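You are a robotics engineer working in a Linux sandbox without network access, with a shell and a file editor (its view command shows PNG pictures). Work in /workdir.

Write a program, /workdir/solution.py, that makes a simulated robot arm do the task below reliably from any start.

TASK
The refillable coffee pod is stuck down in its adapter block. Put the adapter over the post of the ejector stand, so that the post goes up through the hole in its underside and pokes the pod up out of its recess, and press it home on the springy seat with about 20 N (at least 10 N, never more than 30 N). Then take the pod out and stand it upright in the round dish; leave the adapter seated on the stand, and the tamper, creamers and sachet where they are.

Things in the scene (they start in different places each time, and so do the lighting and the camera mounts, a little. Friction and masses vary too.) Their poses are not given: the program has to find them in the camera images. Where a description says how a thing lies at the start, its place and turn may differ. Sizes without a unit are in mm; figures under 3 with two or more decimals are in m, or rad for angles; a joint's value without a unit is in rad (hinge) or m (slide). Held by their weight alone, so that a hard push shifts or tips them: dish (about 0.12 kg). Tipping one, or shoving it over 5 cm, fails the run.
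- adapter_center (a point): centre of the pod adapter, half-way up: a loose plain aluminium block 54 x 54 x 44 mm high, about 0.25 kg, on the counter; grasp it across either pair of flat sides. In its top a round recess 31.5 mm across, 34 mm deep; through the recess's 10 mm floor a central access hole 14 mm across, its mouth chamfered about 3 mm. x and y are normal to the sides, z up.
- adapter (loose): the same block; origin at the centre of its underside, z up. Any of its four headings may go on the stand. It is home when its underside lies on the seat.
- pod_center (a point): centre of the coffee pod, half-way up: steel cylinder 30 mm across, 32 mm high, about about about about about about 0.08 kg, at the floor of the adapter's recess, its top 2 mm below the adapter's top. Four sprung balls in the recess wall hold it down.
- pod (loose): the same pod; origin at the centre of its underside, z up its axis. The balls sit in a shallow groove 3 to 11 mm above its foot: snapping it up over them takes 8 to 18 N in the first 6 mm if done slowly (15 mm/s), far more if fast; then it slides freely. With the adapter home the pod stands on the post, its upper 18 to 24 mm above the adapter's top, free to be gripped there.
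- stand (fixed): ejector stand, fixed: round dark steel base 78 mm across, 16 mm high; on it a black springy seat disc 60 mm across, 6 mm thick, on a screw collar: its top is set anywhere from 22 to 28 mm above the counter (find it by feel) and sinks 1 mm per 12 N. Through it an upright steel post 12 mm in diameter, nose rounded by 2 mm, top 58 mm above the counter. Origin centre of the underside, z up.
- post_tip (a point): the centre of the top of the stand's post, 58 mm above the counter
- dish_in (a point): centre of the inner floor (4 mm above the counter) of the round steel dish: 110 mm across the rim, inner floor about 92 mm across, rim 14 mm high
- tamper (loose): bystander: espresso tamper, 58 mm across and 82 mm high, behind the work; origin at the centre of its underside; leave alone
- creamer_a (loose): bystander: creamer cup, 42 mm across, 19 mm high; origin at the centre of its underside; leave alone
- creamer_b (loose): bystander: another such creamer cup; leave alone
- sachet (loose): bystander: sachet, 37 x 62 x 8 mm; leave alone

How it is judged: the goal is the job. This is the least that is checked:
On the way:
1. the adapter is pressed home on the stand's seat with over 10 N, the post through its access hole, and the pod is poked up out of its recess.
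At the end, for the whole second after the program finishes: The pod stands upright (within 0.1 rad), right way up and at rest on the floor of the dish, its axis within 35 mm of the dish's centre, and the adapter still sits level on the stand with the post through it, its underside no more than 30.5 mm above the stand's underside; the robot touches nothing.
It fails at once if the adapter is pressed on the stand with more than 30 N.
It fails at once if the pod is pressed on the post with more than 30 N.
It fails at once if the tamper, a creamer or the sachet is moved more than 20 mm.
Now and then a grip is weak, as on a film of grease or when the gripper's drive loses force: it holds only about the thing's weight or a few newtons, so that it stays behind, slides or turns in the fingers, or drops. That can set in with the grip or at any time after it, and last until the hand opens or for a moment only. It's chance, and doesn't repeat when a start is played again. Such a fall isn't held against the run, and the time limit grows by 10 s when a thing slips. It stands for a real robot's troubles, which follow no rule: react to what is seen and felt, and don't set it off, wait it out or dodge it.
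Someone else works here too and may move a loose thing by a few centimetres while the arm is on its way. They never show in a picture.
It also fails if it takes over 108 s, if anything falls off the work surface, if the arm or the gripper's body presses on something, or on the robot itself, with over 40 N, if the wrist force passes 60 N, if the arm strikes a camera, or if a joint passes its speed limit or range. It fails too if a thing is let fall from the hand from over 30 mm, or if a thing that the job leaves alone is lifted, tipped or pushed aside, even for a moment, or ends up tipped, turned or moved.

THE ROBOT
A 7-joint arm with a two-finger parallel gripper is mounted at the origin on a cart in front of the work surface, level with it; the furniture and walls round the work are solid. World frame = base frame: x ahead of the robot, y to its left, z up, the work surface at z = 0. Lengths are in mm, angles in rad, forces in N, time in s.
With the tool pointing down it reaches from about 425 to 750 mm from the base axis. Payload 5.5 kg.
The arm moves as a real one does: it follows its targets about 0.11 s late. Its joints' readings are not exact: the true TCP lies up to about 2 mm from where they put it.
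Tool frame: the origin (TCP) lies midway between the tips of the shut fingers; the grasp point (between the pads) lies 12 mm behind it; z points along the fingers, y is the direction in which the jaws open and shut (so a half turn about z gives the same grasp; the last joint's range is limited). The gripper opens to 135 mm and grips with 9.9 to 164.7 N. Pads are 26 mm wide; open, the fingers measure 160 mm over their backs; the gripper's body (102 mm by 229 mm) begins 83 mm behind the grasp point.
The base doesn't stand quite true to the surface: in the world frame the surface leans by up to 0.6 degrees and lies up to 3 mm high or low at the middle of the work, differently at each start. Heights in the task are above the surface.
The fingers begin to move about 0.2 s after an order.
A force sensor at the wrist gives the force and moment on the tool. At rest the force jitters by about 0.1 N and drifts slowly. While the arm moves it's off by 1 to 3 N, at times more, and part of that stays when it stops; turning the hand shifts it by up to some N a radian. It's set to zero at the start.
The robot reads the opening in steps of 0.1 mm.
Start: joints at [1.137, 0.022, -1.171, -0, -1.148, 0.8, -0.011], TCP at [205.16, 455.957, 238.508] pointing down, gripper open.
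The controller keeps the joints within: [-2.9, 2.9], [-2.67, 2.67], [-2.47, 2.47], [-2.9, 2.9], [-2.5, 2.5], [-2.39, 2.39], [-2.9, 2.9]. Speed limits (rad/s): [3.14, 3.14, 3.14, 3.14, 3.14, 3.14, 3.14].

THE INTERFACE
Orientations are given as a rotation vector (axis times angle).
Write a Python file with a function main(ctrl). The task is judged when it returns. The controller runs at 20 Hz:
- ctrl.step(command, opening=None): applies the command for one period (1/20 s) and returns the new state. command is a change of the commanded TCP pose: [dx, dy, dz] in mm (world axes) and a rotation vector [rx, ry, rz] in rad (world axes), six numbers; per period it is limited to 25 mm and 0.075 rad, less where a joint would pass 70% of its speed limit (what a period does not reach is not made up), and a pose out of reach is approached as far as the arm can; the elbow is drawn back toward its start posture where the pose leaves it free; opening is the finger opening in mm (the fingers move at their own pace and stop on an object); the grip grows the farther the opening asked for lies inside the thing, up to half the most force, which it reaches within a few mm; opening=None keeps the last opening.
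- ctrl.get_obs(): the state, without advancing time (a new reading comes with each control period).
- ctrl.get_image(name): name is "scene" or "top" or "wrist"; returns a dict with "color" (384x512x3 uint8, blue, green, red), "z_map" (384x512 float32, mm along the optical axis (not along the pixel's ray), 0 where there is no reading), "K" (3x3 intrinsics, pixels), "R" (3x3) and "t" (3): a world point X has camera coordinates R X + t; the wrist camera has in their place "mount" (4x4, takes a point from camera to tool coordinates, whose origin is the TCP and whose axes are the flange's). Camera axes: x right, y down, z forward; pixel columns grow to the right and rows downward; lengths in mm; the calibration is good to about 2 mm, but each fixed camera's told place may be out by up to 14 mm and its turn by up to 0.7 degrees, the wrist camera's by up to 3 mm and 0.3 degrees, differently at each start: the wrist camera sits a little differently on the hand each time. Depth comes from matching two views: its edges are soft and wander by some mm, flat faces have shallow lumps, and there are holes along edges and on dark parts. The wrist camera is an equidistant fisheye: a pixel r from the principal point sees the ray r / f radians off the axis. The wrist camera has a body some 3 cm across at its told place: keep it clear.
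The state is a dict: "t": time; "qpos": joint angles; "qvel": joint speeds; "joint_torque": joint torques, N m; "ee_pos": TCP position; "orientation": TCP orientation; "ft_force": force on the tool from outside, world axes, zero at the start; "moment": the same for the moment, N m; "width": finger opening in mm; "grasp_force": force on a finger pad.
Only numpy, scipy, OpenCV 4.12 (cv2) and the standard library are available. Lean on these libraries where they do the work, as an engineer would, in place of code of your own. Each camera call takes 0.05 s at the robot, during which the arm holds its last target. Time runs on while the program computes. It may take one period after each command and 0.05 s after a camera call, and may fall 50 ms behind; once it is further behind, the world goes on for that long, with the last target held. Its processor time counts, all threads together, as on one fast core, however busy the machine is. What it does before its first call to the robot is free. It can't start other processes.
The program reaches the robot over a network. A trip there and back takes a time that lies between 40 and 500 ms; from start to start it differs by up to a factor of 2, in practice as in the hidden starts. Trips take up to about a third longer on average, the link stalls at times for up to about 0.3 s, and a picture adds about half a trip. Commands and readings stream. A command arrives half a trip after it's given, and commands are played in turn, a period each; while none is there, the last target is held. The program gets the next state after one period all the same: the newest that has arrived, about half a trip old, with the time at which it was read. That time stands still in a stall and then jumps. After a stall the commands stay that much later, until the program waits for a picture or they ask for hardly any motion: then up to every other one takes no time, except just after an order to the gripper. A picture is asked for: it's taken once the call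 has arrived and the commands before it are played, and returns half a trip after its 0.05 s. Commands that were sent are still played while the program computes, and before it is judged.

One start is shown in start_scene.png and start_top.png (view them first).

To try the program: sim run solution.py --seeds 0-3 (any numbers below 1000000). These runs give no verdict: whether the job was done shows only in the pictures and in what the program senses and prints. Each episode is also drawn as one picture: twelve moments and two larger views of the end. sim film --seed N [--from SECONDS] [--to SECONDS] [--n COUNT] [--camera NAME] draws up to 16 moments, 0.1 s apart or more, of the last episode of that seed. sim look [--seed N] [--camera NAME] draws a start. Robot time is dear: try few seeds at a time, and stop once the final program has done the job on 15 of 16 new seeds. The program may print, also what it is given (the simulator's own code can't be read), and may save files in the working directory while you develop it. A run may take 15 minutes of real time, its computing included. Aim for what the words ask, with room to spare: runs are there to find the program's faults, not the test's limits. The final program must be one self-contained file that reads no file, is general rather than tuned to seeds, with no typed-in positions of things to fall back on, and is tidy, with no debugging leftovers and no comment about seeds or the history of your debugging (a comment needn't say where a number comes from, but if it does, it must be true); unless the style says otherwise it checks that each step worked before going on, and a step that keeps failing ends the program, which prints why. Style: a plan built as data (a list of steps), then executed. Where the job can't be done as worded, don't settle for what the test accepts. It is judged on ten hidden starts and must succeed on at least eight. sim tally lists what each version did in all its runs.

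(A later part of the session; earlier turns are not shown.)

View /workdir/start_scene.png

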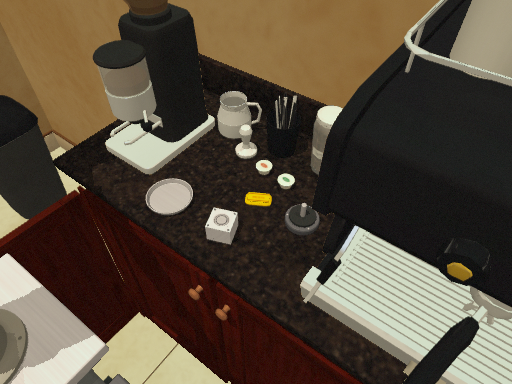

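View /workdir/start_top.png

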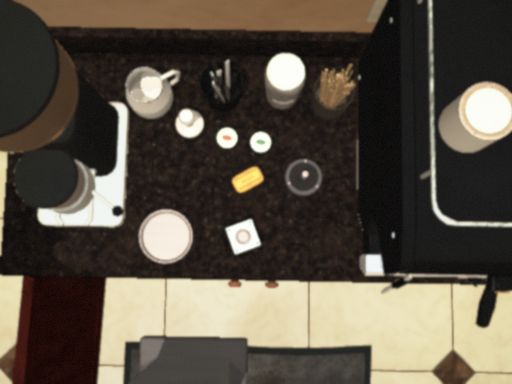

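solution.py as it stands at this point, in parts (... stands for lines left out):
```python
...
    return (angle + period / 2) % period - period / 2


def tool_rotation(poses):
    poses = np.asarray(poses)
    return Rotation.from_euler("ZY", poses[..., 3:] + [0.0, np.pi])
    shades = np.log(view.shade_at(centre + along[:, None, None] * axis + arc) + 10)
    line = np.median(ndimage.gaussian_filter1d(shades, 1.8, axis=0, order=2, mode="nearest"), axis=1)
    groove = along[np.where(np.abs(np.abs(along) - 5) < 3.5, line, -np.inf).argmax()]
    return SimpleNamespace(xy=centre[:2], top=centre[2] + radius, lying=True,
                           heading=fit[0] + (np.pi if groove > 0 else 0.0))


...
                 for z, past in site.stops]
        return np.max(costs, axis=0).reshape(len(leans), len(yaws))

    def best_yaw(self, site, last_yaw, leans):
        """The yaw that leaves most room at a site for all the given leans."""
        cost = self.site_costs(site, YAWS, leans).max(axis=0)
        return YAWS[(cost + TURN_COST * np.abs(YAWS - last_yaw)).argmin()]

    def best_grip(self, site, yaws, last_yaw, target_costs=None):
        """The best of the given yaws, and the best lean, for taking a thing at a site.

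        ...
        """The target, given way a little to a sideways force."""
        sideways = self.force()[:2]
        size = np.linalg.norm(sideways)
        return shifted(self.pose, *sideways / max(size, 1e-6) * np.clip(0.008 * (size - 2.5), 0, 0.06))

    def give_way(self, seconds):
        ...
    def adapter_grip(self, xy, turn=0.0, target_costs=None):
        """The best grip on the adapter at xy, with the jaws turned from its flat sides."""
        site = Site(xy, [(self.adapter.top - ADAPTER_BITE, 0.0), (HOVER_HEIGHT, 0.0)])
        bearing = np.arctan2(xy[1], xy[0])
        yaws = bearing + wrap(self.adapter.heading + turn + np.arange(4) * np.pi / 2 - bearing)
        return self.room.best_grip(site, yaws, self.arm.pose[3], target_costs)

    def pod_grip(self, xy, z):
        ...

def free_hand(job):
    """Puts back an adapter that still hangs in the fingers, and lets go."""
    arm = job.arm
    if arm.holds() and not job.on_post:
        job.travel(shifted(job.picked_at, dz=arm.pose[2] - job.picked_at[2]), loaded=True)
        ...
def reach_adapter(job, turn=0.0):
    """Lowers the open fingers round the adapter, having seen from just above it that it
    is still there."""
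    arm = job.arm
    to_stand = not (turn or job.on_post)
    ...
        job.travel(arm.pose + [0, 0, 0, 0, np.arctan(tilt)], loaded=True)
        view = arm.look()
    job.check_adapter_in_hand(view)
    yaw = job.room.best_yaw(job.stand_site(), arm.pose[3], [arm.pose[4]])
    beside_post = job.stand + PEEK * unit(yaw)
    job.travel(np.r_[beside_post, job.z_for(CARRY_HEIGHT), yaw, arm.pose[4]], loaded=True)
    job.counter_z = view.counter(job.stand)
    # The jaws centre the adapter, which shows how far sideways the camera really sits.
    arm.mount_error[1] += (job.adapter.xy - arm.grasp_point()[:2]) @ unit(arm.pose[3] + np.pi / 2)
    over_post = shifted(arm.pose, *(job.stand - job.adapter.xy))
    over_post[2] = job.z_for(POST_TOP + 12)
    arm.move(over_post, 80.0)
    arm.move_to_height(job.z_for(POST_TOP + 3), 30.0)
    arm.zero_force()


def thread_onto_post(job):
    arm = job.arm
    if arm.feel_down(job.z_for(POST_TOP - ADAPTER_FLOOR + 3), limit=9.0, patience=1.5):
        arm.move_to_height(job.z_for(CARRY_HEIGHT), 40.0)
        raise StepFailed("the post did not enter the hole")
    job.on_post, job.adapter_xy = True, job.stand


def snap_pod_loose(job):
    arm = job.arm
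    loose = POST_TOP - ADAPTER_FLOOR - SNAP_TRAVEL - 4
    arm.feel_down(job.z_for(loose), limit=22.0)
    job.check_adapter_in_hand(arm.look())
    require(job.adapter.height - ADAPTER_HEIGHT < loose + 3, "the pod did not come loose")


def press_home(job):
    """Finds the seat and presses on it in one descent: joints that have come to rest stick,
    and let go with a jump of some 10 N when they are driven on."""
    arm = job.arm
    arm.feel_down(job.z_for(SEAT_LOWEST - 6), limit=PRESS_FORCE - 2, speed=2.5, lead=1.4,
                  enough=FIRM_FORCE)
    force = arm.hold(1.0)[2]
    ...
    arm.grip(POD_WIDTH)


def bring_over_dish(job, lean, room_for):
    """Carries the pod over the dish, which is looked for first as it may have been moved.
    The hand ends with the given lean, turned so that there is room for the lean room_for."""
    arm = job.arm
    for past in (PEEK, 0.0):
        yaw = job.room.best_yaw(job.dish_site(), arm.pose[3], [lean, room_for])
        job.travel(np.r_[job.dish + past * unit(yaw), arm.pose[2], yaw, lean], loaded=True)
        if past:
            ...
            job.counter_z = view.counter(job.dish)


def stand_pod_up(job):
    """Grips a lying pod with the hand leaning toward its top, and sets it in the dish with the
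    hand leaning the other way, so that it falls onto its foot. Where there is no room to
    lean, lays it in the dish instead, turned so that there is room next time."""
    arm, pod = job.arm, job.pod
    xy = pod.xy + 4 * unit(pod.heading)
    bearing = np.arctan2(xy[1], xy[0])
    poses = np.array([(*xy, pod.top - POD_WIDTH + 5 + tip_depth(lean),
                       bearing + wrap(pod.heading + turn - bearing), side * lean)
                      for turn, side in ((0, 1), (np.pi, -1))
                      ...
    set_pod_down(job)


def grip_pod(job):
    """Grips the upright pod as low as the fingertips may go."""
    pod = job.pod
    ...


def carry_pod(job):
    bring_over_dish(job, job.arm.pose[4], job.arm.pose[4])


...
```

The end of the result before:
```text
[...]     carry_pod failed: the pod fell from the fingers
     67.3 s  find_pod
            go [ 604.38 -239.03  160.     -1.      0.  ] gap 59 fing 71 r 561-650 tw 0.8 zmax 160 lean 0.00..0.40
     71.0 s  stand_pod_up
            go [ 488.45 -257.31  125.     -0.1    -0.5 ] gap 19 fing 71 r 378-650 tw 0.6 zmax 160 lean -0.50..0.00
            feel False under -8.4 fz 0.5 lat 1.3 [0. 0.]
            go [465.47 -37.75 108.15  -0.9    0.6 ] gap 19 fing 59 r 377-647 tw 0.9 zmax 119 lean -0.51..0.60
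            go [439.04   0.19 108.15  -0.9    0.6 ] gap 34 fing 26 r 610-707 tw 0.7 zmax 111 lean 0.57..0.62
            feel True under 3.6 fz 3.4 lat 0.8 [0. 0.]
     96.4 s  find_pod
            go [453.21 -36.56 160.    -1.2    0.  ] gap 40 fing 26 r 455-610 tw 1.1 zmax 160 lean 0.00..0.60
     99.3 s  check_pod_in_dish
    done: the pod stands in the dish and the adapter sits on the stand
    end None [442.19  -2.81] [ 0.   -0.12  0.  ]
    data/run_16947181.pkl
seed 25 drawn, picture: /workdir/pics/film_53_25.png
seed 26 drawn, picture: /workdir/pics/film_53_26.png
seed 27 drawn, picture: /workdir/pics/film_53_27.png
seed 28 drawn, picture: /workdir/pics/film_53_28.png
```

```bash
cd /workdir; awk '/^seed 28:/{p=1} /check_ejection/{p=0} p' o.txt | tail -16| cut -c1-150; cat > t12.py <<'E'
import solution,pickle
from solution import *
np.set_printoptions(precision=2,suppress=True,linewidth=200)
log,ims=pickle.load(open('data/run_16931129.pkl','rb'));n,im,o=ims[-1];T=[im['color']]
v=wrist_view(im,o,np.zeros(3));D=np.array([489.5,-73.75]);d=v.distances(D);k=v.heights<22
print(v.plane,np.median(v.shades[abs(v.heights)<2]))
for a,b in((0,42),(46,53),(59,65)):
    m=k&(d>a)&(d<b);print(m.sum(),np.percentile(v.heights[m],[10,50,90]),np.percentile(v.shades[m],[10,50,90]))
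log,ims=pickle.load(open('data/run_16947181.pkl','rb'))
for n,im,o in ims[2:]:
    if 52<o['width']<55 and o['t']>18:
        v=wrist_view(im,o,np.zeros(3));R=Rotation.from_rotvec(o['orientation']);g=o['ee_pos']-R.apply([0,0,12]);M=np.array([unit(2.2),unit(2.2+np.pi/2)])
        a=measure_adapter(v,g[:2]);solution.FAINTEST_MARK=9;ad=measure_adapter(v,g[:2]);solution.FAINTEST_MARK=.04
        try:p=measure_post(v,np.array([628.,-320]))
        except StepFailed:p=None
        print(o['t'],g,M@(a.xy-g[:2]),M@(ad.xy-g[:2]),a.xy,a.gradient,p,v.plane)
        if len(T)<3 and p is not None:T.append(im['color'])
for a,w,o in log[::4]:
    if 26<o['t']<31 or 37<o['t']<42:print('%.1f'%o['t'],o['ee_pos'],o['ft_force'])
cv2.imwrite('m.png',np.hstack([cv2.resize(t[60:320,150:400],None,fx=2.6,fy=2.6,interpolation=2) for t in T]))
E
python3 t12.py
```

View /workdir/m.png

```text
     15.1 s  carry_adapter
            go [ 601.05 -282.97  114.76    2.2     0.5 ] gap 26 fing 64 r 394-618 tw 2.5 zmax 123 lean 0.35..0.50
     23.5 s  align_with_post
     26.4 s  thread_onto_post
            feel True under 56.8 fz 12.3 lat 3.7 [-0.1   0.16]
    thread_onto_post failed: the post did not enter the hole
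     30.0 s  carry_adapter
            go [ 602.62 -284.08  115.99    2.2     0.5 ] gap 8 fing 31 r 477-540 tw 2.4 zmax 118 lean 0.50..0.51
     33.5 s  align_with_post
     36.8 s  thread_onto_post
            feel False under 51.0 fz 1.0 lat 4.7 [-0.07  0.16]
     40.0 s  snap_pod_loose
            feel False under 37.9 fz 15.5 lat 9.3 [-0.72  0.52]
     45.0 s  press_home
            feel True under 20.7 fz 18.3 lat 9.3 [-0.29  0.09]
    pressed home with 23.7 N
[ 0.01  0.01 -2.2 ] 24.666666
3331 [-0.93  0.01  1.07] [11.33 18.   24.67]
1070 [-0.92  0.01  1.04] [11.33 18.67 26.33]
904 [-0.98  0.02  1.07] [12.77 20.67 29.33]
24.4417 [ 601.16 -282.69  115.31] [ 1.53 -0.33] [-1.49 -0.24] [ 600.53 -281.26] [-0.   -0.01] [ 629.1  -320.45] [ 0.   -0.   -0.58]
31.3667 [ 629.8  -321.39  116.51] [ 1.35 -0.22] [-1.51 -0.24] [ 629.18 -320.17] [-0. -0.] None [ 0.   -0.   -0.22]
34.8333 [ 602.77 -283.83  116.58] [ 1.34 -0.11] [-0.28  0.21] [ 602.07 -282.68] [-0. -0.] [ 629.12 -320.51] [ 0.   -0.   -0.37]
45.0167 [ 629.12 -321.02   74.55] [ 1.39 -0.29] [-1.   -0.17] [ 628.54 -319.73] [ 0. -0.] None [ 0.   -0.   -0.24]
26.1 [ 633.48 -325.58   87.24] [-0.9   2.67 -5.51]
26.3 [ 633.67 -325.54   86.85] [-1.    2.43 -5.19]
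26.5 [ 633.62 -326.52   87.17] [-1.03  2.57 -4.88]
26.7 [ 633.73 -326.69   87.22] [-0.95  2.85 -5.16]
26.9 [ 634.01 -326.88   87.12] [-0.97  2.9  -4.69]
27.1 [ 633.48 -326.8    85.84] [-0.65  2.96 -5.37]
27.3 [ 633.66 -326.87   85.75] [-1.02  2.83 -5.22]
27.5 [ 632.94 -326.86   84.59] [-0.76  2.77 -5.25]
27.6 [ 632.97 -326.9    84.3 ] [-1.02  3.43 -3.58]
27.9 [ 633.26 -327.03   84.24] [-1.58  3.52 -1.36]
28.1 [ 633.46 -327.21   83.95] [-2.27  5.26  6.26]
28.3 [ 633.49 -327.22   83.94] [-2.56  5.4   6.5 ]
28.5 [ 633.53 -327.26   83.96] [-2.71  5.38  6.95]
28.7 [ 633.55 -327.27   83.96] [-2.95  5.46  6.94]
28.9 [ 633.61 -327.31   84.  ] [-2.6   5.4   7.09]
29.1 [ 633.62 -327.31   84.01] [-2.91  5.47  6.93]
29.3 [ 633.68 -327.35   84.05] [-2.58  5.08  6.91]
29.5 [ 633.68 -327.35   84.04] [-2.68  5.24  6.95]
29.7 [ 633.69 -327.35   84.05] [-2.84  5.51  7.  ]
29.9 [ 633.64 -327.36   84.05] [0.85 4.79 7.9 ]
30.1 [ 632.23 -327.46   84.46] [ 1.11  3.42 -5.4 ]
30.2 [ 630.56 -328.7    96.51] [-0.61  2.96 -3.9 ]
30.5 [ 632.51 -327.16  104.7 ] [-0.53  2.87 -5.27]
30.7 [ 632.72 -326.84  105.51] [-0.6   2.97 -4.8 ]
30.9 [ 633.17 -326.11  105.88] [-0.84  3.12 -5.  ]
37.0 [ 633.35 -326.33   87.11] [-0.62  2.84 -4.72]
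37.2 [ 633.48 -326.47   87.21] [-0.6   2.66 -5.05]
37.4 [ 632.96 -326.44   85.75] [-0.85  3.05 -5.53]
37.6 [ 632.93 -326.46   85.38] [-0.98  3.08 -5.09]
37.8 [ 633.18 -326.57   85.51] [-0.92  3.   -4.72]
38.0 [ 632.59 -326.48   83.91] [-0.85  3.36 -5.13]
38.2 [ 632.74 -326.45   83.55] [-0.62  3.42 -4.9 ]
38.3 [ 632.97 -326.46   83.59] [-0.6   3.73 -3.85]
38.6 [ 633.09 -326.26   82.05] [-1.12  3.   -5.08]
38.8 [ 632.88 -326.54   81.8 ] [-1.62  5.71 -4.27]
39.0 [ 632.9  -326.47   81.34] [-1.66  4.68 -4.74]
39.2 [ 633.01 -326.47   80.29] [-2.05  6.37 -4.35]
39.4 [ 632.87 -326.54   79.76] [-2.39  6.75 -3.71]
39.6 [ 632.97 -326.46   79.1 ] [-2.58  5.59 -4.13]
39.8 [ 633.01 -326.43   78.66] [-2.91  5.31 -3.87]
40.0 [ 633.18 -326.28   78.11] [-2.33  4.76 -4.05]
40.2 [ 633.26 -326.19   77.52] [-1.73  4.08 -4.01]
40.4 [ 633.3  -326.11   76.91] [-1.77  3.46 -4.32]
40.6 [ 633.36 -325.99   75.95] [-1.02  2.73 -4.61]
40.8 [ 633.29 -326.11   75.01] [-1.08  3.14 -4.53]
41.0 [ 632.72 -326.31   74.24] [-1.3   2.84 -3.23]
41.2 [ 633.21 -326.3    73.95] [-4.11  4.95  1.66]
41.4 [ 633.33 -326.22   73.15] [-6.1   4.81  5.81]
41.6 [ 633.37 -326.22   72.93] [-6.22  6.88  7.01]
41.8 [ 633.36 -326.33   72.74] [-7.27  9.18 10.15]
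42.0 [ 633.35 -326.33   72.57] [-7.23  9.29 10.54]
```

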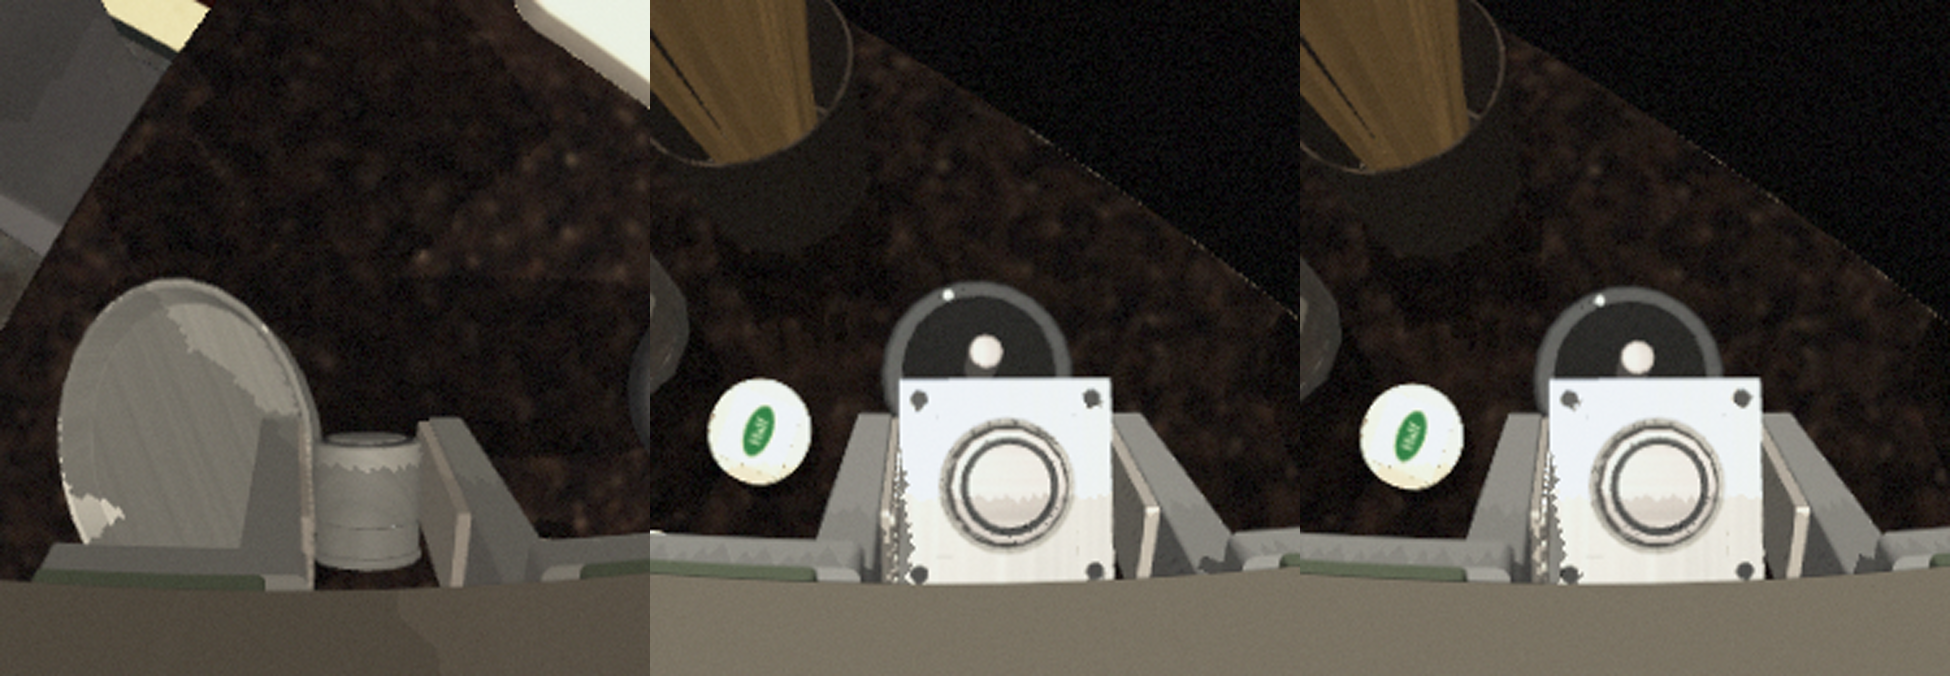

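```bash
cd /workdir; python3 - <<'E'
s=open('solution.py').read()
def between(a,b,new):
    global s
    i=s.index(a);j=s.index(b,i);s=s[:i]+new+s[j:]
def rep(a,b):
    global s
    assert a in s,a
    s=s.replace(a,b)
between('def thread_onto_post(','def snap_pod_loose','''def thread_onto_post(job):
    """If the post catches on the chamfer, backs off and steps the way it was pushed."""
    arm = job.arm
    for _ in range(3):
        arm.zero_force()
        if not arm.feel_down(job.z_for(POST_TOP - ADAPTER_FLOOR + 3), limit=8.0, patience=0.6):
            job.on_post, job.adapter_xy = True, job.stand
            return
        push = arm.hold(0.2)[:2]
        arm.move_to_height(job.z_for(POST_TOP + 6), 30.0)
        if np.linalg.norm(push) < 1.0:
            break
        arm.move(shifted(arm.pose, *1.5 * push / np.linalg.norm(push), dz=-3.0))
    raise StepFailed("the post did not enter the hole")


''')
rep('''    arm.move_to_height(job.z_for(POST_TOP + 3), 30.0)
    arm.zero_force()
''','''    arm.move_to_height(job.z_for(POST_TOP + 3), 30.0)
''')
rep('''    over_post = shifted(arm.pose, *(job.stand - job.adapter.xy))
''','''    hole = job.adapter.xy + ADAPTER_HEIGHT * (job.adapter.gradient + view.plane[:2])
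    over_post = shifted(arm.pose, *(job.stand - hole))
''')
rep('np.clip(0.008 * (size - 2.5), 0, 0.06)','np.clip(0.01 * (size - 2.0), 0, 0.06)')
rep('limit=PRESS_FORCE - 2,','limit=PRESS_FORCE - 2.5,')
rep('''    return SimpleNamespace(xy=centre[:2], top=centre[2] + radius, lying=True,
''','''    local = (view.points - centre) @ np.c_[axis, across]
    others = (view.distances(xy) < 60) & (np.abs(local) > [POD_HEIGHT / 2 + 4, radius + 3]).any(axis=1)
    return SimpleNamespace(xy=centre[:2], top=centre[2] + radius, lying=True,
                           neighbours=view.points[others],
''')
between('    def best_yaw(','    def best_grip','''    def best_yaw(self, site, lean, last_yaw, yaws=YAWS):
        """The best of the given yaws for working at a site with the given lean."""
        cost = self.site_costs(site, yaws, [lean])[0] + TURN_COST * np.abs(yaws - last_yaw)
        return yaws[cost.argmin()]

''')
rep('best_yaw(job.stand_site(), arm.pose[3], [arm.pose[4]])','best_yaw(job.stand_site(), arm.pose[4], arm.pose[3])')
between('def bring_over_dish','    arm = job.arm','''def bring_over_dish(job, lean, yaws=YAWS):
    """Carries the pod over the dish, which is looked for first as it may have been moved."""
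''')
rep('best_yaw(job.dish_site(), arm.pose[3], [lean, room_for])','best_yaw(job.dish_site(), lean, arm.pose[3], yaws)')
rep('bring_over_dish(job, job.arm.pose[4], job.arm.pose[4])','bring_over_dish(job, job.arm.pose[4])')
between('def stand_pod_up(','def grip_pod','''def lying_pod_grip(job):
    """The best pose for gripping the lying pod, and whether it leans far enough toward the
    pod's top to tip it up. Where its sides are blocked the pod is gripped by its ends."""
    pod = job.pod
    sideways = [(turn, np.cos(turn) * lean, lean > TIPPING_LEAN - 0.15)
                for turn in (0, np.pi) for lean in np.linspace(-0.3, TIPPING_LEAN, 10)]
    endways = [(turn, lean, False) for turn in (np.pi / 2, -np.pi / 2) for lean in (-0.2, 0.0, 0.2)]
    tips_z = pod.top - POD_WIDTH + 5
    options = []
    for turn, lean, tips_up in sideways + endways:
        yaw = reachable_yaw(pod.heading + turn, pod.xy)
        pose = np.r_[pod.xy + 4 * tips_up * unit(pod.heading), tips_z + tip_depth(lean), yaw, lean]
        offsets = np.abs((pod.neighbours[:, :2] - pose[:2]) @ unit(yaw + np.array([0, np.pi / 2])).T)
        in_the_way = (offsets < [18, 43]).all(axis=1) & (pod.neighbours[:, 2] > tips_z + 2)
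        if in_the_way.sum() < 12 and job.room.gaps(pose[None])[0][0] > LEAST_GAP:
            cost = job.room.cost(pose[None], 12.0)[0] + 0.3 * abs(yaw - job.arm.pose[3])
            options.append((cost - tips_up * (25 + 4 * abs(lean)), pose, tips_up))
    require(options, "there is no room to grip the pod")
    return min(options, key=lambda option: option[0])[1:]


def stand_pod_up(job):
    """Grips a lying pod with the hand leaning toward its top, and sets it in the dish with the
    hand leaning the other way, so that it falls onto its foot. Where there is no room to
    lean, lays it in the dish instead, turned so that there is room next time."""
    arm, pod = job.arm, job.pod
    pick, tips_up = lying_pod_grip(job)
    job.pod = None
    job.travel(np.r_[pick[:2], HOVER_HEIGHT, pick[3:]])
    job.pod = measure_loose_pod(arm.look(), pod.xy)
    require(job.pod.lying and abs(wrap(job.pod.heading - pod.heading)) < 0.3
            and np.linalg.norm(job.pod.xy - pod.xy) < 8, "the pod looks different from nearby")
    take_pod(job, pick[:2] + job.pod.xy - pod.xy, pick[2])
    job.hang = arm.pose[2] - (pod.top - POD_WIDTH)
    lift_pod(job)
    if tips_up:
        job.hang += 6.0         # the foot swings down
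        bring_over_dish(job, -np.sign(pick[4]) * TIPPING_LEAN)
    else:
        heading = job.room.best_yaw(job.dish_site(), TIPPING_LEAN, pod.heading)
        yaws = pick[3] + heading - pod.heading + np.linspace(-0.3, 0.3, 7)
        bring_over_dish(job, pick[4], reachable_yaw(yaws, job.dish))
    arm.move_to_height(job.z_for(DISH_FLOOR + 6), 60.0)
    set_pod_down(job)


''')
rep('''        bearing = np.arctan2(xy[1], xy[0])
        yaws = bearing + wrap(self.adapter.heading + turn + np.arange(4) * np.pi / 2 - bearing)
''','''        yaws = reachable_yaw(self.adapter.heading + turn + np.arange(4) * np.pi / 2, xy)
''')
rep('''def tool_rotation(''','''def reachable_yaw(yaw, xy):
    """The same yaw, give or take a full turn, that twists the last joint least at xy."""
    bearing = np.arctan2(xy[1], xy[0])
    return bearing + wrap(yaw - bearing)


def tool_rotation(''')
open('solution.py','w').write(s)
E
cat solution.py; python3 -m pyflakes solution.py; awk 'length>100' solution.py | wc -l
```

```text
"""Eject the coffee pod from its adapter on the stand, then stand it in the dish.

The job is the list PLAN at the end of the file. Lengths are mm, angles rad, forces N.
A hand pose is (x, y, z, yaw, lean): the grasp point, the turn about the vertical, and
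the lean about the jaw axis, which keeps the bulky wrist away from tall furniture.
"""
from collections import Counter, namedtuple
from contextlib import suppress
from types import SimpleNamespace

import cv2
import numpy as np
from scipy import ndimage
from scipy.optimize import least_squares
from scipy.spatial.transform import Rotation

cv2.setNumThreads(1)

ADAPTER_WIDTH, ADAPTER_HEIGHT, ADAPTER_FLOOR = 54.0, 44.0, 10.0
POD_WIDTH, POD_HEIGHT, SNAP_TRAVEL = 30.0, 32.0, 6.0
POST_TOP, POST_RADIUS, POST_NOSE = 58.0, 6.0, 2.0
SEAT_LOWEST, SEAT_HIGHEST, SEAT_STIFFNESS = 22.0, 28.0, 12.0
DISH_FLOOR, DISH_RIM, DISH_RADIUS = 4.0, 14.0, 55.0
DOT_RADIUS = 29.7       # from the adapter's axis to the four dark dots on its top
RING_RADIUS = 11.7      # of the dark ring on the pod's top
FAINTEST_MARK = 0.04    # relative darkening that counts as such a mark
PRESS_FORCE, FIRM_FORCE = 20.0, 14.0    # aimed at, and the least that will do

PERIOD = 0.05
CREEP_SPEED = 0.4                   # slowest descent toward a contact
SOUND_GRIP = 30.0                   # pad force below which a grip counts as weak
PAD_DEPTH, PAD_WIDTH = 12.0, 26.0   # from the grasp point to the fingertips; across a pad
SQUEEZE, JAW_ROOM = 8.0, 26.0       # openings asked for inside a thing, and round it
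ADAPTER_BITE = 10.0                 # grasp point below the adapter's top
CARRY_HEIGHT = 80.0                 # of a carried thing's underside
HOVER_HEIGHT = 125.0                # of the grasp point: the fingers clear the loaded stand
PEEK = 45.0                         # step past a target, to see it beside a carried thing
WANTED_GAP, TIGHT_GAP, LEAST_GAP = 28.0, 16.0, 5.0      # from the hand to the furniture
YAWS, LEANS = np.arange(-3.0, 2.55, 0.1), np.linspace(-0.5, 0.5, 11)
TIPPING_LEAN = 0.6                  # either way, to stand a lying pod up
TURN_COST = 1.2                     # of a radian of yaw, in the units of Surroundings.cost
MOST_TRIES = 5                      # of one step


class StepFailed(Exception):
    """A step's check did not pass."""


def require(condition, reason):
    if not condition:
        raise StepFailed(reason)


def unit(angle):
    return np.stack([np.cos(angle), np.sin(angle)], axis=-1)


def wrap(angle, period=2 * np.pi):
    return (angle + period / 2) % period - period / 2


def reachable_yaw(yaw, xy):
    """The same yaw, give or take a full turn, that twists the last joint least at xy."""
    bearing = np.arctan2(xy[1], xy[0])
    return bearing + wrap(yaw - bearing)


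def tool_rotation(poses):
    poses = np.asarray(poses)
    return Rotation.from_euler("ZY", poses[..., 3:] + [0.0, np.pi])


def shifted(pose, dx=0.0, dy=0.0, dz=0.0):
    return pose + [dx, dy, dz, 0.0, 0.0]


def curve(controls, count):
    """Poses along the cubic Bezier curves with the given four control poses."""
    s = np.linspace(0, 1, count)[:, None]
    return np.hstack([(1 - s) ** 3, 3 * s * (1 - s) ** 2, 3 * s ** 2 * (1 - s), s ** 3]) @ controls


# ---------------------------------------------------------------- seeing

GRID_CELL = 2.5
GRID_ORIGIN = np.array([250.0, -560.0])     # the grid spans the arm's reach ahead
GRID_SHAPE = (232, 400)
GRID_PLACES = GRID_ORIGIN + GRID_CELL * np.moveaxis(np.indices(GRID_SHAPE), 0, -1)


def fit_plane(points, tolerances):
    """Coefficients of z = a x + b y + c, from the points ever closer to the plane."""
    require(len(points) > 30, "too few depth readings on a flat face")
    design = np.c_[points[:, :2], np.ones(len(points))]
    plane = np.array([0.0, 0.0, np.median(points[:, 2])])
    for tolerance in tolerances:
        near = np.abs(points[:, 2] - design @ plane) < tolerance
        require(near.sum() > 30, "too few depth readings on a flat face")
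        plane = np.linalg.lstsq(design[near], points[near, 2], rcond=None)[0]
    return plane


class View:
    """One picture as world points, with their heights above the counter."""

    def __init__(self, image, rotation, position, fisheye):
        self.K, self.fisheye = image["K"], fisheye
        self.rotation, self.position = rotation, position
        self.grey = image["color"].mean(axis=2, dtype=np.float32)
        rows, cols = np.nonzero(image["z_map"])
        rays = (np.c_[cols, rows] - self.K[:2, 2]) / np.diag(self.K)[:2]
        if fisheye:
            angle = np.maximum(np.hypot(*rays.T), 1e-9)
            rays *= (np.tan(angle) / angle)[:, None]
        local = np.c_[rays, np.ones(len(rays))] * image["z_map"][rows, cols, None]
        self.points = local @ rotation.T + position
        self.shades = self.grey[rows, cols]

    def keep(self, chosen):
        self.points, self.shades = self.points[chosen], self.shades[chosen]

    def find_counter(self):
        level = (np.abs(self.points[:, 2]) < 30) & (self.points[:, 0] > GRID_ORIGIN[0])
        require(level.sum() > 1000, "the counter is not in view")
        dark = self.shades <= np.percentile(self.shades[level], 75)
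        self.plane = fit_plane(self.points[level & dark][::4], (12, 8, 5, 3, 3))
        self.heights = self.points[:, 2] - self.counter(self.points[:, :2])
        self.bright = self.shades > np.median(self.shades[np.abs(self.heights) < 2]) + 30

    def counter(self, xy):
        return xy @ self.plane[:2] + self.plane[2]

    def distances(self, xy):
        return np.hypot(*(self.points[:, :2] - xy).T)

    def shade_at(self, points):
        """Grey levels where the world points appear in the picture."""
        local = (points - self.position) @ self.rotation
        rays = local[..., :2] / local[..., 2:]
        if self.fisheye:
            slope = np.maximum(np.linalg.norm(rays, axis=-1, keepdims=True), 1e-9)
            rays *= np.arctan(slope) / slope
        pixels = rays * np.diag(self.K)[:2] + self.K[:2, 2]
        return ndimage.map_coordinates(self.grey, [pixels[..., 1], pixels[..., 0]], order=1)

    def relief(self, ceiling=np.inf):
        """Height (NaN where unseen) of the top point in each grid cell, and if it is bright."""
        cells = np.floor((self.points[:, :2] - GRID_ORIGIN) / GRID_CELL + 0.5).astype(int)
        inside = np.flatnonzero(((cells >= 0) & (cells < GRID_SHAPE)).all(axis=1)
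                                & (self.heights < ceiling))
        order = inside[np.argsort(self.heights[inside])]
        height, bright = np.full(GRID_SHAPE, np.nan), np.zeros(GRID_SHAPE, bool)
        height[tuple(cells[order].T)] = self.heights[order]
        bright[tuple(cells[order].T)] = self.bright[order]
        return height, bright


def overhead_view(image):
    """The fixed camera's view, its pose corrected so that the counter lies at z = 0."""
    rotation = image["R"].T
    position = -rotation @ image["t"]
    told = View(image, rotation, position, fisheye=False)
    told.find_counter()
    levelling = Rotation.from_rotvec([-told.plane[1], told.plane[0], 0.0]).as_matrix()
    position = position - [0.0, 0.0, told.counter(position[:2])]
    view = View(image, levelling @ rotation, position, fisheye=False)
    view.find_counter()
    return view


def wrist_view(image, state, mount_error):
    """The wrist camera's view without the hand itself."""
    tool = Rotation.from_rotvec(state["orientation"]).as_matrix()
    mount = image["mount"]
    position = state["ee_pos"] + tool @ (mount[:3, 3] - mount_error)
    view = View(image, tool @ mount[:3, :3], position, fisheye=True)
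    x, y, z = ((view.points - state["ee_pos"]) @ tool).T
    finger = (np.abs(x) < 20) & (z < 6) & (np.abs(np.abs(y) - state["width"] / 2 - 9) < 11)
    view.keep(~finger & (z > -70))
    view.find_counter()
    return view


# How each thing looks from above: rings about its axis, as (radii, heights, must be bright).
LOOKS = {
    "adapter": [((0, 23), (34, 53), False), ((14, 23), (34, 53), True),
                ((42, 48), (-np.inf, 30), False)],
    "stand": [((12, 27), (16, 36), False), ((29, 35), (8, 30), False), ((45, 51), (-8, 8), False)],
    "pod": [((0, 9), (24, 44), True), ((26, 31), (-8, 23), False)],
    "dish": [((0, 42), (-3, 11), True), ((46, 53), (0, 20), True), ((59, 65), (-8, 8), False)],
}


def within(radius, xy):
    """The grid cells near a place."""
    return np.linalg.norm(GRID_PLACES - xy, axis=-1) < radius


def search(view, name, cells=True, ceiling=np.inf):
    """Which of the grid cells best matches the looks of the named thing, ignoring all that
    is above ceiling."""
    height, bright = view.relief(ceiling)
    seen = np.isfinite(height).astype(np.float32)
    score = np.ones(GRID_SHAPE) * cells
    for (inner, outer), (low, high), must_be_bright in LOOKS[name]:
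        half = int(outer / GRID_CELL)
        radius = GRID_CELL * np.hypot(*np.mgrid[-half:half + 1, -half:half + 1])
        ring = ((radius >= inner) & (radius <= outer)).astype(np.float32)
        ring /= ring.sum()
        fits = (height > low) & (height < high) & (bright | (not must_be_bright))
        share = cv2.filter2D(fits.astype(np.float32), -1, ring, borderType=cv2.BORDER_CONSTANT)
        score *= share / np.maximum(cv2.filter2D(seen, -1, ring), 0.35)
    require(score.max() > 0.55, f"the {name} is not to be seen")
    patches, _ = ndimage.label(score > 0.93 * score.max())
    return GRID_PLACES[patches == patches.flat[score.argmax()]].mean(axis=0)


def dark_marks(view, xy, plane, half_size):
    """A function giving, for places on a plane near xy, how much darker they are than
    their surroundings. It responds to small marks and not to shadows."""
    pitch = 0.5
    places = xy + np.moveaxis(np.mgrid[-half_size:half_size:pitch, -half_size:half_size:pitch], 0, -1)
    shade = np.log(view.shade_at(np.dstack([places, places @ plane[:2] + plane[2]])) + 10)
    disc = cv2.getStructuringElement(cv2.MORPH_ELLIPSE, (17, 17))
    marks = cv2.GaussianBlur(cv2.morphologyEx(shade, cv2.MORPH_BLACKHAT, disc), (0, 0), 2.0)
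    return lambda at: ndimage.map_coordinates(
        marks, np.moveaxis((at - places[0, 0]) / pitch, -1, 0), order=1)


def face_cover(view, xy, plane, radius):
    """A function giving, for places near xy, how surely depth readings lie on the plane there."""
    near = view.points[view.distances(xy) < radius]
    face = near[np.abs(near[:, 2] - near[:, :2] @ plane[:2] - plane[2]) < 3.0, :2]
    cover = np.zeros((2 * radius + 1,) * 2, np.uint8)
    cover[tuple(np.round(face - xy + radius).astype(int).T)] = 1
    cover = cv2.morphologyEx(cover, cv2.MORPH_CLOSE, np.ones((5, 5)))
    cover = cv2.GaussianBlur(cover.astype(np.float32), (0, 0), 1.5)
    return lambda at: ndimage.map_coordinates(cover, np.moveaxis(at - xy + radius, -1, 0), order=1)


def best_on_grid(score, centre, spans, count):
    """The point with the highest score in a box about centre."""
    axes = [middle + np.linspace(-span, span, count) for middle, span in zip(centre, spans)]
    points = np.stack(np.meshgrid(*axes), axis=-1).reshape(-1, len(centre))
    return points[score(points).argmax()]


def top_face(view, xy, plane, radii, **more):
    """Describes a face centred at xy, its plane fitted again to the ring between the radii."""
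    distance = view.distances(xy)
    face = view.points[(distance >= radii[0]) & (distance < radii[1])]
    face = face[np.abs(face[:, 2] - face[:, :2] @ plane[:2] - plane[2]) < 4]
    plane = fit_plane(face, (8, 2, 1.2))
    top = xy @ plane[:2] + plane[2]
    gradient = plane[:2] - view.plane[:2]
    return SimpleNamespace(xy=xy, top=top, height=top - view.counter(xy), gradient=gradient,
                           slope=np.hypot(*gradient), **more)


def measure_adapter(view, xy):
    """Centre, heading, height and slope of the adapter's top face near xy.

    Its outline comes from depth; the corner dots refine that unless glare hides them.
    """
    distance = view.distances(xy)
    rim = view.points[(distance > 18) & (distance < 25) & (view.heights > 30)]
    require(len(rim) > 60, "the adapter is not where it should be")
    plane = fit_plane(rim, (9, 4, 2, 1.2))
    cover, darkness = face_cover(view, xy, plane, 52), dark_marks(view, xy, plane, 48)
    corners = np.pi / 4 + np.arange(4) * np.pi / 2
    around = np.add.outer(corners, [0.15, 0.4, 1.17, 1.42]).ravel()
    edge = ADAPTER_WIDTH / 2 / np.cos(wrap(around, np.pi / 2))

    def at(poses, angles, radii):
        return poses[..., None, :2] + unit(poses[..., 2:] + angles) * np.reshape(radii, (-1, 1))

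    def outline(poses):
        return (cover(at(poses, around, edge - 2.5)) - cover(at(poses, around, edge + 2.5))).mean(-1)

    def dots(poses):
        return darkness(at(poses, corners, DOT_RADIUS))

    pose = best_on_grid(outline, np.r_[xy, 0.0], (10, 10, np.pi / 4), 15)
    pose = best_on_grid(outline, pose, (1.8, 1.8, 0.08), 11)
    require(outline(pose) > 0.4, "the adapter's top is not in view")
    refined = best_on_grid(lambda poses: np.sqrt(dots(poses)).sum(-1), pose, (4.5, 4.5, 0.08), 19)
    away = unit(np.arctan2(*(pose[:2] - view.position[:2])[::-1]) + np.array([-1.0, 0.0, 1.0]))
    unhidden = cover(at(refined, corners, DOT_RADIUS)[:, None] + 3.5 * away).min(axis=1) > 0.3
    usable = unhidden & (dots(refined) > FAINTEST_MARK)
    if usable.sum() >= 2:
        pose = best_on_grid(lambda poses: np.sqrt(dots(poses))[:, usable].sum(-1), refined,
                            (1.2, 1.2, 0.03), 13)
    return top_face(view, pose[:2], plane, (18, 25), heading=pose[2])


def measure_post(view, xy):
    """Centre of the post near xy: roughly from depth, then from its tip's far outline."""
    tip = (view.distances(xy) < 13) & (np.abs(view.heights - POST_TOP + 1) < 4)
    require(tip.sum() > 12, "the post is not to be seen")
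    xy = view.points[tip, :2].mean(axis=0)
    away = xy - view.position[:2]
    out = unit(np.arctan2(away[1], away[0]) + np.linspace(-1.7, 1.7, 31))
    z = view.counter(xy) + POST_TOP - POST_NOSE
    for span in (3.0, 1.5):
        radii = POST_RADIUS + np.linspace(-span, span, 41)
        rays = xy + radii[:, None] * out[:, None]
        shades = np.log(view.shade_at(np.dstack([rays, np.full(rays.shape[:2], z)])) + 10)
        slopes = ndimage.gaussian_filter1d(shades, 8 / span, axis=1, order=1, mode="nearest")
        edge = rays[np.arange(len(rays)), slopes.argmin(axis=1)]
        xy = least_squares(lambda centre: np.hypot(*(edge - centre).T) - POST_RADIUS, xy,
                           loss="cauchy", f_scale=0.4).x
    return xy


def measure_pod(view, xy):
    """Centre, height and slope of the upper face of a pod that stands near xy, and whether
    that face shows the ring that marks the pod's top."""
    close = view.points[view.distances(xy) < 11]
    require(len(close) > 40, "the pod is not where it should be")
    plane = fit_plane(close[close[:, 2] > np.percentile(close[:, 2], 90) - 8], (8, 3, 1.5))
< truncated lines 321-810 >
...b.arm
    to_stand = not (turn or job.on_post)
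    _, yaw, lean, _ = job.adapter_grip(job.adapter.xy, turn, job.stand_costs if to_stand else None)
    arm.opening = ADAPTER_WIDTH / np.cos(turn) + JAW_ROOM
    height = HOVER_HEIGHT if job.on_post else job.adapter.top + 40
    job.travel(np.r_[job.adapter.xy, height, yaw, lean])
    job.adapter_xy = job.adapter.xy
    job.adapter = measure_adapter(arm.look(), job.adapter.xy)
    correction = wrap(job.adapter.heading + turn - yaw, np.pi / 2)
    require(np.linalg.norm(job.adapter.xy - job.adapter_xy) < 7 and abs(correction) < 0.1,
            "the adapter has been moved")
    arm.move(np.r_[job.adapter.xy, job.adapter.top + 30, yaw + correction, lean])
    arm.move_to_height(job.adapter.top - ADAPTER_BITE, 60.0)
    arm.zero_force()
    job.picked_at, job.hang = arm.pose, ADAPTER_HEIGHT - ADAPTER_BITE


def adapter_is_hemmed_in(job):
    if job.on_post:
        return False
    gap = job.adapter_grip(job.adapter.xy, 0.0, job.stand_costs).gap
    return gap < min(TIGHT_GAP, job.adapter_grip(job.adapter.xy, np.pi / 4).gap)


def draw_adapter_out(job):
    """Takes the adapter by two corners to a place where its flat sides can be gripped."""
    arm, room, start = job.arm, job.room, job.adapter.xy
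    pinch = job.adapter_grip(start, np.pi / 4)
    options = []
    for step in np.concatenate([size * unit(np.arange(12) * np.pi / 6) for size in (30, 60, 90, 120)]):
        path = np.linspace(start, start + step, 12)
        poses = np.c_[path, [[job.adapter.top - ADAPTER_BITE, pinch.yaw, pinch.lean]] * len(path)]
        bare = np.minimum(room.lookup(room.bare, path), np.linalg.norm(path - job.dish, axis=1) - DISH_RADIUS)
        if bare[-1] > 48 and bare.min() > min(42, bare[0] - 2) and room.gaps(poses)[0].min() > min(pinch.gap - 2, TIGHT_GAP):
            cost = job.adapter_grip(path[-1], 0.0, job.stand_costs).cost
            options.append((cost + np.linalg.norm(step) / 100, *path[-1]))
    if not options:
        return
    place = np.array(min(options)[1:])
    reach_adapter(job, np.pi / 4)
    arm.grip(ADAPTER_WIDTH * np.sqrt(2) - 2)
    arm.move(shifted(arm.pose, dz=8.0))
    arm.move(shifted(arm.pose, *(place - start)), 80.0)
    arm.zero_force()
    arm.feel_down(job.picked_at[2] - 2, limit=3.0)
    arm.release()
    job.adapter_xy = place
    find_adapter(job)


def grip_adapter(job):
    job.arm.grip(ADAPTER_WIDTH)


def carry_adapter(job):
    """Lifts the adapter, levels it if it hangs askew, and brings it beside the post."""
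    arm = job.arm
    require(arm.holds(), "the adapter fell from the fingers")
    arm.move_to_height(job.z_for(CARRY_HEIGHT), 100.0)
    view = arm.look()
    require(arm.holds(), "the adapter fell from the fingers")
    tilt = measure_adapter(view, arm.pose[:2]).gradient @ unit(arm.pose[3])
    if abs(tilt) > 0.03:
        job.travel(arm.pose + [0, 0, 0, 0, np.arctan(tilt)], loaded=True)
        view = arm.look()
    job.check_adapter_in_hand(view)
    yaw = job.room.best_yaw(job.stand_site(), arm.pose[4], arm.pose[3])
    beside_post = job.stand + PEEK * unit(yaw)
    job.travel(np.r_[beside_post, job.z_for(CARRY_HEIGHT), yaw, arm.pose[4]], loaded=True)


def align_with_post(job):
    """Sees adapter and post in one picture, so that the camera's errors cancel."""
    arm = job.arm
    view = arm.look()
    job.check_adapter_in_hand(view)
    job.stand = measure_post(view, job.stand)
    job.counter_z = view.counter(job.stand)
    # The jaws centre the adapter, which shows how far sideways the camera really sits.
    arm.mount_error[1] += (job.adapter.xy - arm.grasp_point()[:2]) @ unit(arm.pose[3] + np.pi / 2)
    hole = job.adapter.xy + ADAPTER_HEIGHT * (job.adapter.gradient + view.plane[:2])
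    over_post = shifted(arm.pose, *(job.stand - hole))
    over_post[2] = job.z_for(POST_TOP + 12)
    arm.move(over_post, 80.0)
    arm.move_to_height(job.z_for(POST_TOP + 3), 30.0)


def thread_onto_post(job):
    """If the post catches on the chamfer, backs off and steps the way it was pushed."""
    arm = job.arm
    for _ in range(3):
        arm.zero_force()
        if not arm.feel_down(job.z_for(POST_TOP - ADAPTER_FLOOR + 3), limit=8.0, patience=0.6):
            job.on_post, job.adapter_xy = True, job.stand
            return
        push = arm.hold(0.2)[:2]
        arm.move_to_height(job.z_for(POST_TOP + 6), 30.0)
        if np.linalg.norm(push) < 1.0:
            break
        arm.move(shifted(arm.pose, *1.5 * push / np.linalg.norm(push), dz=-3.0))
    raise StepFailed("the post did not enter the hole")


def snap_pod_loose(job):
    arm = job.arm
    loose = POST_TOP - ADAPTER_FLOOR - SNAP_TRAVEL - 4
    arm.feel_down(job.z_for(loose), limit=22.0)
    job.check_adapter_in_hand(arm.look())
    require(job.adapter.height - ADAPTER_HEIGHT < loose + 3, "the pod did not come loose")


def press_home(job):
    """Finds the seat and presses on it in one descent: joints that have come to rest stick,
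    and let go with a jump of some 10 N when they are driven on."""
    arm = job.arm
    arm.feel_down(job.z_for(SEAT_LOWEST - 6), limit=PRESS_FORCE - 2.5, speed=2.5, lead=1.4,
                  enough=FIRM_FORCE)
    force = arm.hold(1.0)[2]
    require(force > FIRM_FORCE - 1, "the force did not build up")
    require(arm.pose[2] < job.z_for(SEAT_HIGHEST + 1), "the adapter stuck above the seat")
    print(f"pressed home with {force:.1f} N")


def check_ejection(job):
    arm = job.arm
    arm.release()
    grip = job.pod_grip(job.stand, job.counter_z + POST_TOP + POD_HEIGHT - 5)
    job.travel(np.r_[job.stand, HOVER_HEIGHT + 5, grip.yaw, grip.lean])
    view = arm.look()
    job.adapter, job.pod = measure_adapter(view, job.stand), measure_pod(view, job.stand)
    require(job.adapter.height - ADAPTER_HEIGHT < SEAT_HIGHEST + 2 and job.adapter.slope < 0.06,
            "the adapter is not seated")
    require(job.pod.top - job.adapter.top > 15, "the pod is not poked up")


def find_pod(job):
    """Finds a pod that has left the fingers, and brings the hand over it if it stands."""
    arm = job.arm
    arm.release()
    view, xy, on_stand = job.hunt("pod", arm.held_at, SEAT_HIGHEST + ADAPTER_HEIGHT + 6)
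    pod = measure_loose_pod(view, xy)
    if not on_stand:
        job.pod_has_fallen = True
        job.room.add_cylinder(job.stand, ADAPTER_WIDTH / np.sqrt(2), SEAT_HIGHEST + ADAPTER_HEIGHT)
    if not (pod.lying or stands_in_dish(pod, job.dish)):
        grip = job.pod_grip(pod.xy, pod.top - 5)
        job.travel(np.r_[pod.xy, HOVER_HEIGHT + 5, grip.yaw, grip.lean])
        pod = measure_pod(arm.look(), pod.xy)
    job.pod = pod


def stands_in_dish(pod, dish):
    return (np.linalg.norm(pod.xy - dish) < 22 and pod.slope < 0.12
            and abs(pod.height - DISH_FLOOR - POD_HEIGHT) < 3)


def tip_depth(lean):
    """How far the lowest corner of the fingertips lies below the grasp point."""
    return PAD_DEPTH * np.cos(lean) + PAD_WIDTH / 2 * np.abs(np.sin(lean))


def take_pod(job, xy, z):
    """Lowers the open fingers round the pod and closes them. A lying pod may have rolled
    against something, so there the fingers feel their way."""
    arm = job.arm
    tips = tip_depth(arm.pose[4])
    arm.opening = POD_WIDTH + JAW_ROOM
    arm.move(np.r_[xy, job.pod.top + tips + 8, arm.pose[3:]])
    arm.move_to_height(job.pod.top + tips - 12 if job.pod.lying else z, 50.0)
    arm.zero_force()
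    arm.feel_down(z, limit=4.0)
    job.pod = None
    arm.grip(POD_WIDTH)


def bring_over_dish(job, lean, yaws=YAWS):
    """Carries the pod over the dish, which is looked for first as it may have been moved."""
    arm = job.arm
    for past in (PEEK, 0.0):
        yaw = job.room.best_yaw(job.dish_site(), lean, arm.pose[3], yaws)
        job.travel(np.r_[job.dish + past * unit(yaw), arm.pose[2], yaw, lean], loaded=True)
        if past:
            view = arm.look()
            require(arm.holds(), "the pod fell from the fingers")
            job.find_dish(view)
            job.counter_z = view.counter(job.dish)


def lying_pod_grip(job):
    """The best pose for gripping the lying pod, and whether it leans far enough toward the
    pod's top to tip it up. Where its sides are blocked the pod is gripped by its ends."""
    pod = job.pod
    sideways = [(turn, np.cos(turn) * lean, lean > TIPPING_LEAN - 0.15)
                for turn in (0, np.pi) for lean in np.linspace(-0.3, TIPPING_LEAN, 10)]
    endways = [(turn, lean, False) for turn in (np.pi / 2, -np.pi / 2) for lean in (-0.2, 0.0, 0.2)]
    tips_z = pod.top - POD_WIDTH + 5
    options = []
    for turn, lean, tips_up in sideways + endways:
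        yaw = reachable_yaw(pod.heading + turn, pod.xy)
        pose = np.r_[pod.xy + 4 * tips_up * unit(pod.heading), tips_z + tip_depth(lean), yaw, lean]
        offsets = np.abs((pod.neighbours[:, :2] - pose[:2]) @ unit(yaw + np.array([0, np.pi / 2])).T)
        in_the_way = (offsets < [18, 43]).all(axis=1) & (pod.neighbours[:, 2] > tips_z + 2)
        if in_the_way.sum() < 12 and job.room.gaps(pose[None])[0][0] > LEAST_GAP:
            cost = job.room.cost(pose[None], 12.0)[0] + 0.3 * abs(yaw - job.arm.pose[3])
            options.append((cost - tips_up * (25 + 4 * abs(lean)), pose, tips_up))
    require(options, "there is no room to grip the pod")
    return min(options, key=lambda option: option[0])[1:]


def stand_pod_up(job):
    """Grips a lying pod with the hand leaning toward its top, and sets it in the dish with the
    hand leaning the other way, so that it falls onto its foot. Where there is no room to
    lean, lays it in the dish instead, turned so that there is room next time."""
    arm, pod = job.arm, job.pod
    pick, tips_up = lying_pod_grip(job)
    job.pod = None
    job.travel(np.r_[pick[:2], HOVER_HEIGHT, pick[3:]])
    job.pod = measure_loose_pod(arm.look(), pod.xy)
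    require(job.pod.lying and abs(wrap(job.pod.heading - pod.heading)) < 0.3
            and np.linalg.norm(job.pod.xy - pod.xy) < 8, "the pod looks different from nearby")
    take_pod(job, pick[:2] + job.pod.xy - pod.xy, pick[2])
    job.hang = arm.pose[2] - (pod.top - POD_WIDTH)
    lift_pod(job)
    if tips_up:
        job.hang += 6.0         # the foot swings down
        bring_over_dish(job, -np.sign(pick[4]) * TIPPING_LEAN)
    else:
        heading = job.room.best_yaw(job.dish_site(), TIPPING_LEAN, pod.heading)
        yaws = pick[3] + heading - pod.heading + np.linspace(-0.3, 0.3, 7)
        bring_over_dish(job, pick[4], reachable_yaw(yaws, job.dish))
    arm.move_to_height(job.z_for(DISH_FLOOR + 6), 60.0)
    set_pod_down(job)


def grip_pod(job):
    """Grips the upright pod as low as the fingertips may go."""
    pod = job.pod
    on_post = np.linalg.norm(pod.xy - job.stand) < 6
    z = (job.adapter.top + 4.5 if on_post else pod.top - 17) + tip_depth(job.arm.pose[4])
    job.hang = z - (pod.top - POD_HEIGHT)
    take_pod(job, pod.xy, z)


def lift_pod(job):
    arm = job.arm
    arm.move_to_height(job.z_for(CARRY_HEIGHT + 4), 70.0)
    arm.settle()
    require(arm.holds(), "the pod stayed behind")


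def carry_pod(job):
    bring_over_dish(job, job.arm.pose[4])


def lower_pod(job):
    """Brings the pod just above the dish's floor, checking on the way how it hangs."""
    arm = job.arm
    arm.move_to_height(job.z_for(DISH_RIM + 22), 80.0)
    view = arm.look()
    require(arm.holds(), "the pod fell from the fingers")
    with suppress(StepFailed):
        job.find_dish(view)
    require(np.linalg.norm(job.dish - arm.pose[:2]) < 15, "the dish has been moved")
    with suppress(StepFailed):
        job.hang = arm.pose[2] - (measure_pod(view, arm.pose[:2]).top - POD_HEIGHT)
    arm.move_to_height(job.z_for(DISH_FLOOR + 5), 60.0)


def set_pod_down(job):
    arm = job.arm
    arm.zero_force()
    touched = arm.feel_down(job.z_for(DISH_FLOOR - 12), limit=2.5)
    arm.release()
    require(touched, "the dish was not felt")


def check_pod_in_dish(job):
    job.pod = None
    view = job.arm.look()
    job.find_dish(view)
    pod = measure_loose_pod(view, search(view, "pod", within(50, job.dish)))
    require(not pod.lying and stands_in_dish(pod, job.dish), "the pod does not stand in the dish")
    require(pod.ringed or not job.pod_has_fallen, "the pod seems to be upside down")


# ---------------------------------------------------------------- the plan

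# What to do, where to go on from if it fails, whether it is needed, and where to go on from
# if it works (by default the next step).
Step = namedtuple("Step", "action on_failure when then", defaults=[lambda job: True, None])


def adapter_is_off_post(job):
    return not job.on_post


def pod_is_in_hand(job):
    return job.arm.gripping


def pod_is_lost(job):
    return job.pod is None and not job.arm.holds()


def pod_is_lying(job):
    return job.pod is not None and job.pod.lying


def pod_stands_elsewhere(job):
    return job.pod is not None and not stands_in_dish(job.pod, job.dish)


PLAN = [
    Step(survey, on_failure=survey),
    Step(find_stand, on_failure=find_stand),
    Step(free_hand, on_failure=free_hand),
    Step(find_adapter, on_failure=free_hand),
    Step(draw_adapter_out, on_failure=free_hand, when=adapter_is_hemmed_in),
    Step(reach_adapter, on_failure=free_hand),
    Step(grip_adapter, on_failure=free_hand),
    Step(carry_adapter, on_failure=free_hand, when=adapter_is_off_post),
    Step(align_with_post, on_failure=carry_adapter, when=adapter_is_off_post),
    Step(thread_onto_post, on_failure=carry_adapter, when=adapter_is_off_post),
    Step(snap_pod_loose, on_failure=free_hand),
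    Step(press_home, on_failure=free_hand),
    Step(check_ejection, on_failure=free_hand),
    Step(find_pod, on_failure=find_pod, when=pod_is_lost),
    Step(stand_pod_up, on_failure=find_pod, when=pod_is_lying, then=find_pod),
    Step(grip_pod, on_failure=find_pod, when=pod_stands_elsewhere),
    Step(lift_pod, on_failure=find_pod, when=pod_is_in_hand),
    Step(carry_pod, on_failure=find_pod, when=pod_is_in_hand),
    Step(lower_pod, on_failure=find_pod, when=pod_is_in_hand),
    Step(set_pod_down, on_failure=find_pod, when=pod_is_in_hand),
    Step(check_pod_in_dish, on_failure=find_pod),
]


def main(ctrl):
    job = Job(ctrl)
    actions = [step.action for step in PLAN]
    tries = Counter()
    index = 0
    while index < len(PLAN):
        step = PLAN[index]
        name = step.action.__name__
        if not step.when(job):
            index += 1
            continue
        tries[name] += 1
        if tries[name] > MOST_TRIES:
            print(f"giving up: {name} has been tried {MOST_TRIES} times")
            return
        print(f"{job.arm.state['t']:5.1f} s  {name}")
        try:
            step.action(job)
            index = actions.index(step.then) if step.then else index + 1
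        except StepFailed as reason:
            print(f"{name} failed: {reason}")
            index = actions.index(step.on_failure)
    print("done: the pod stands in the dish and the adapter sits on the stand")
16
```

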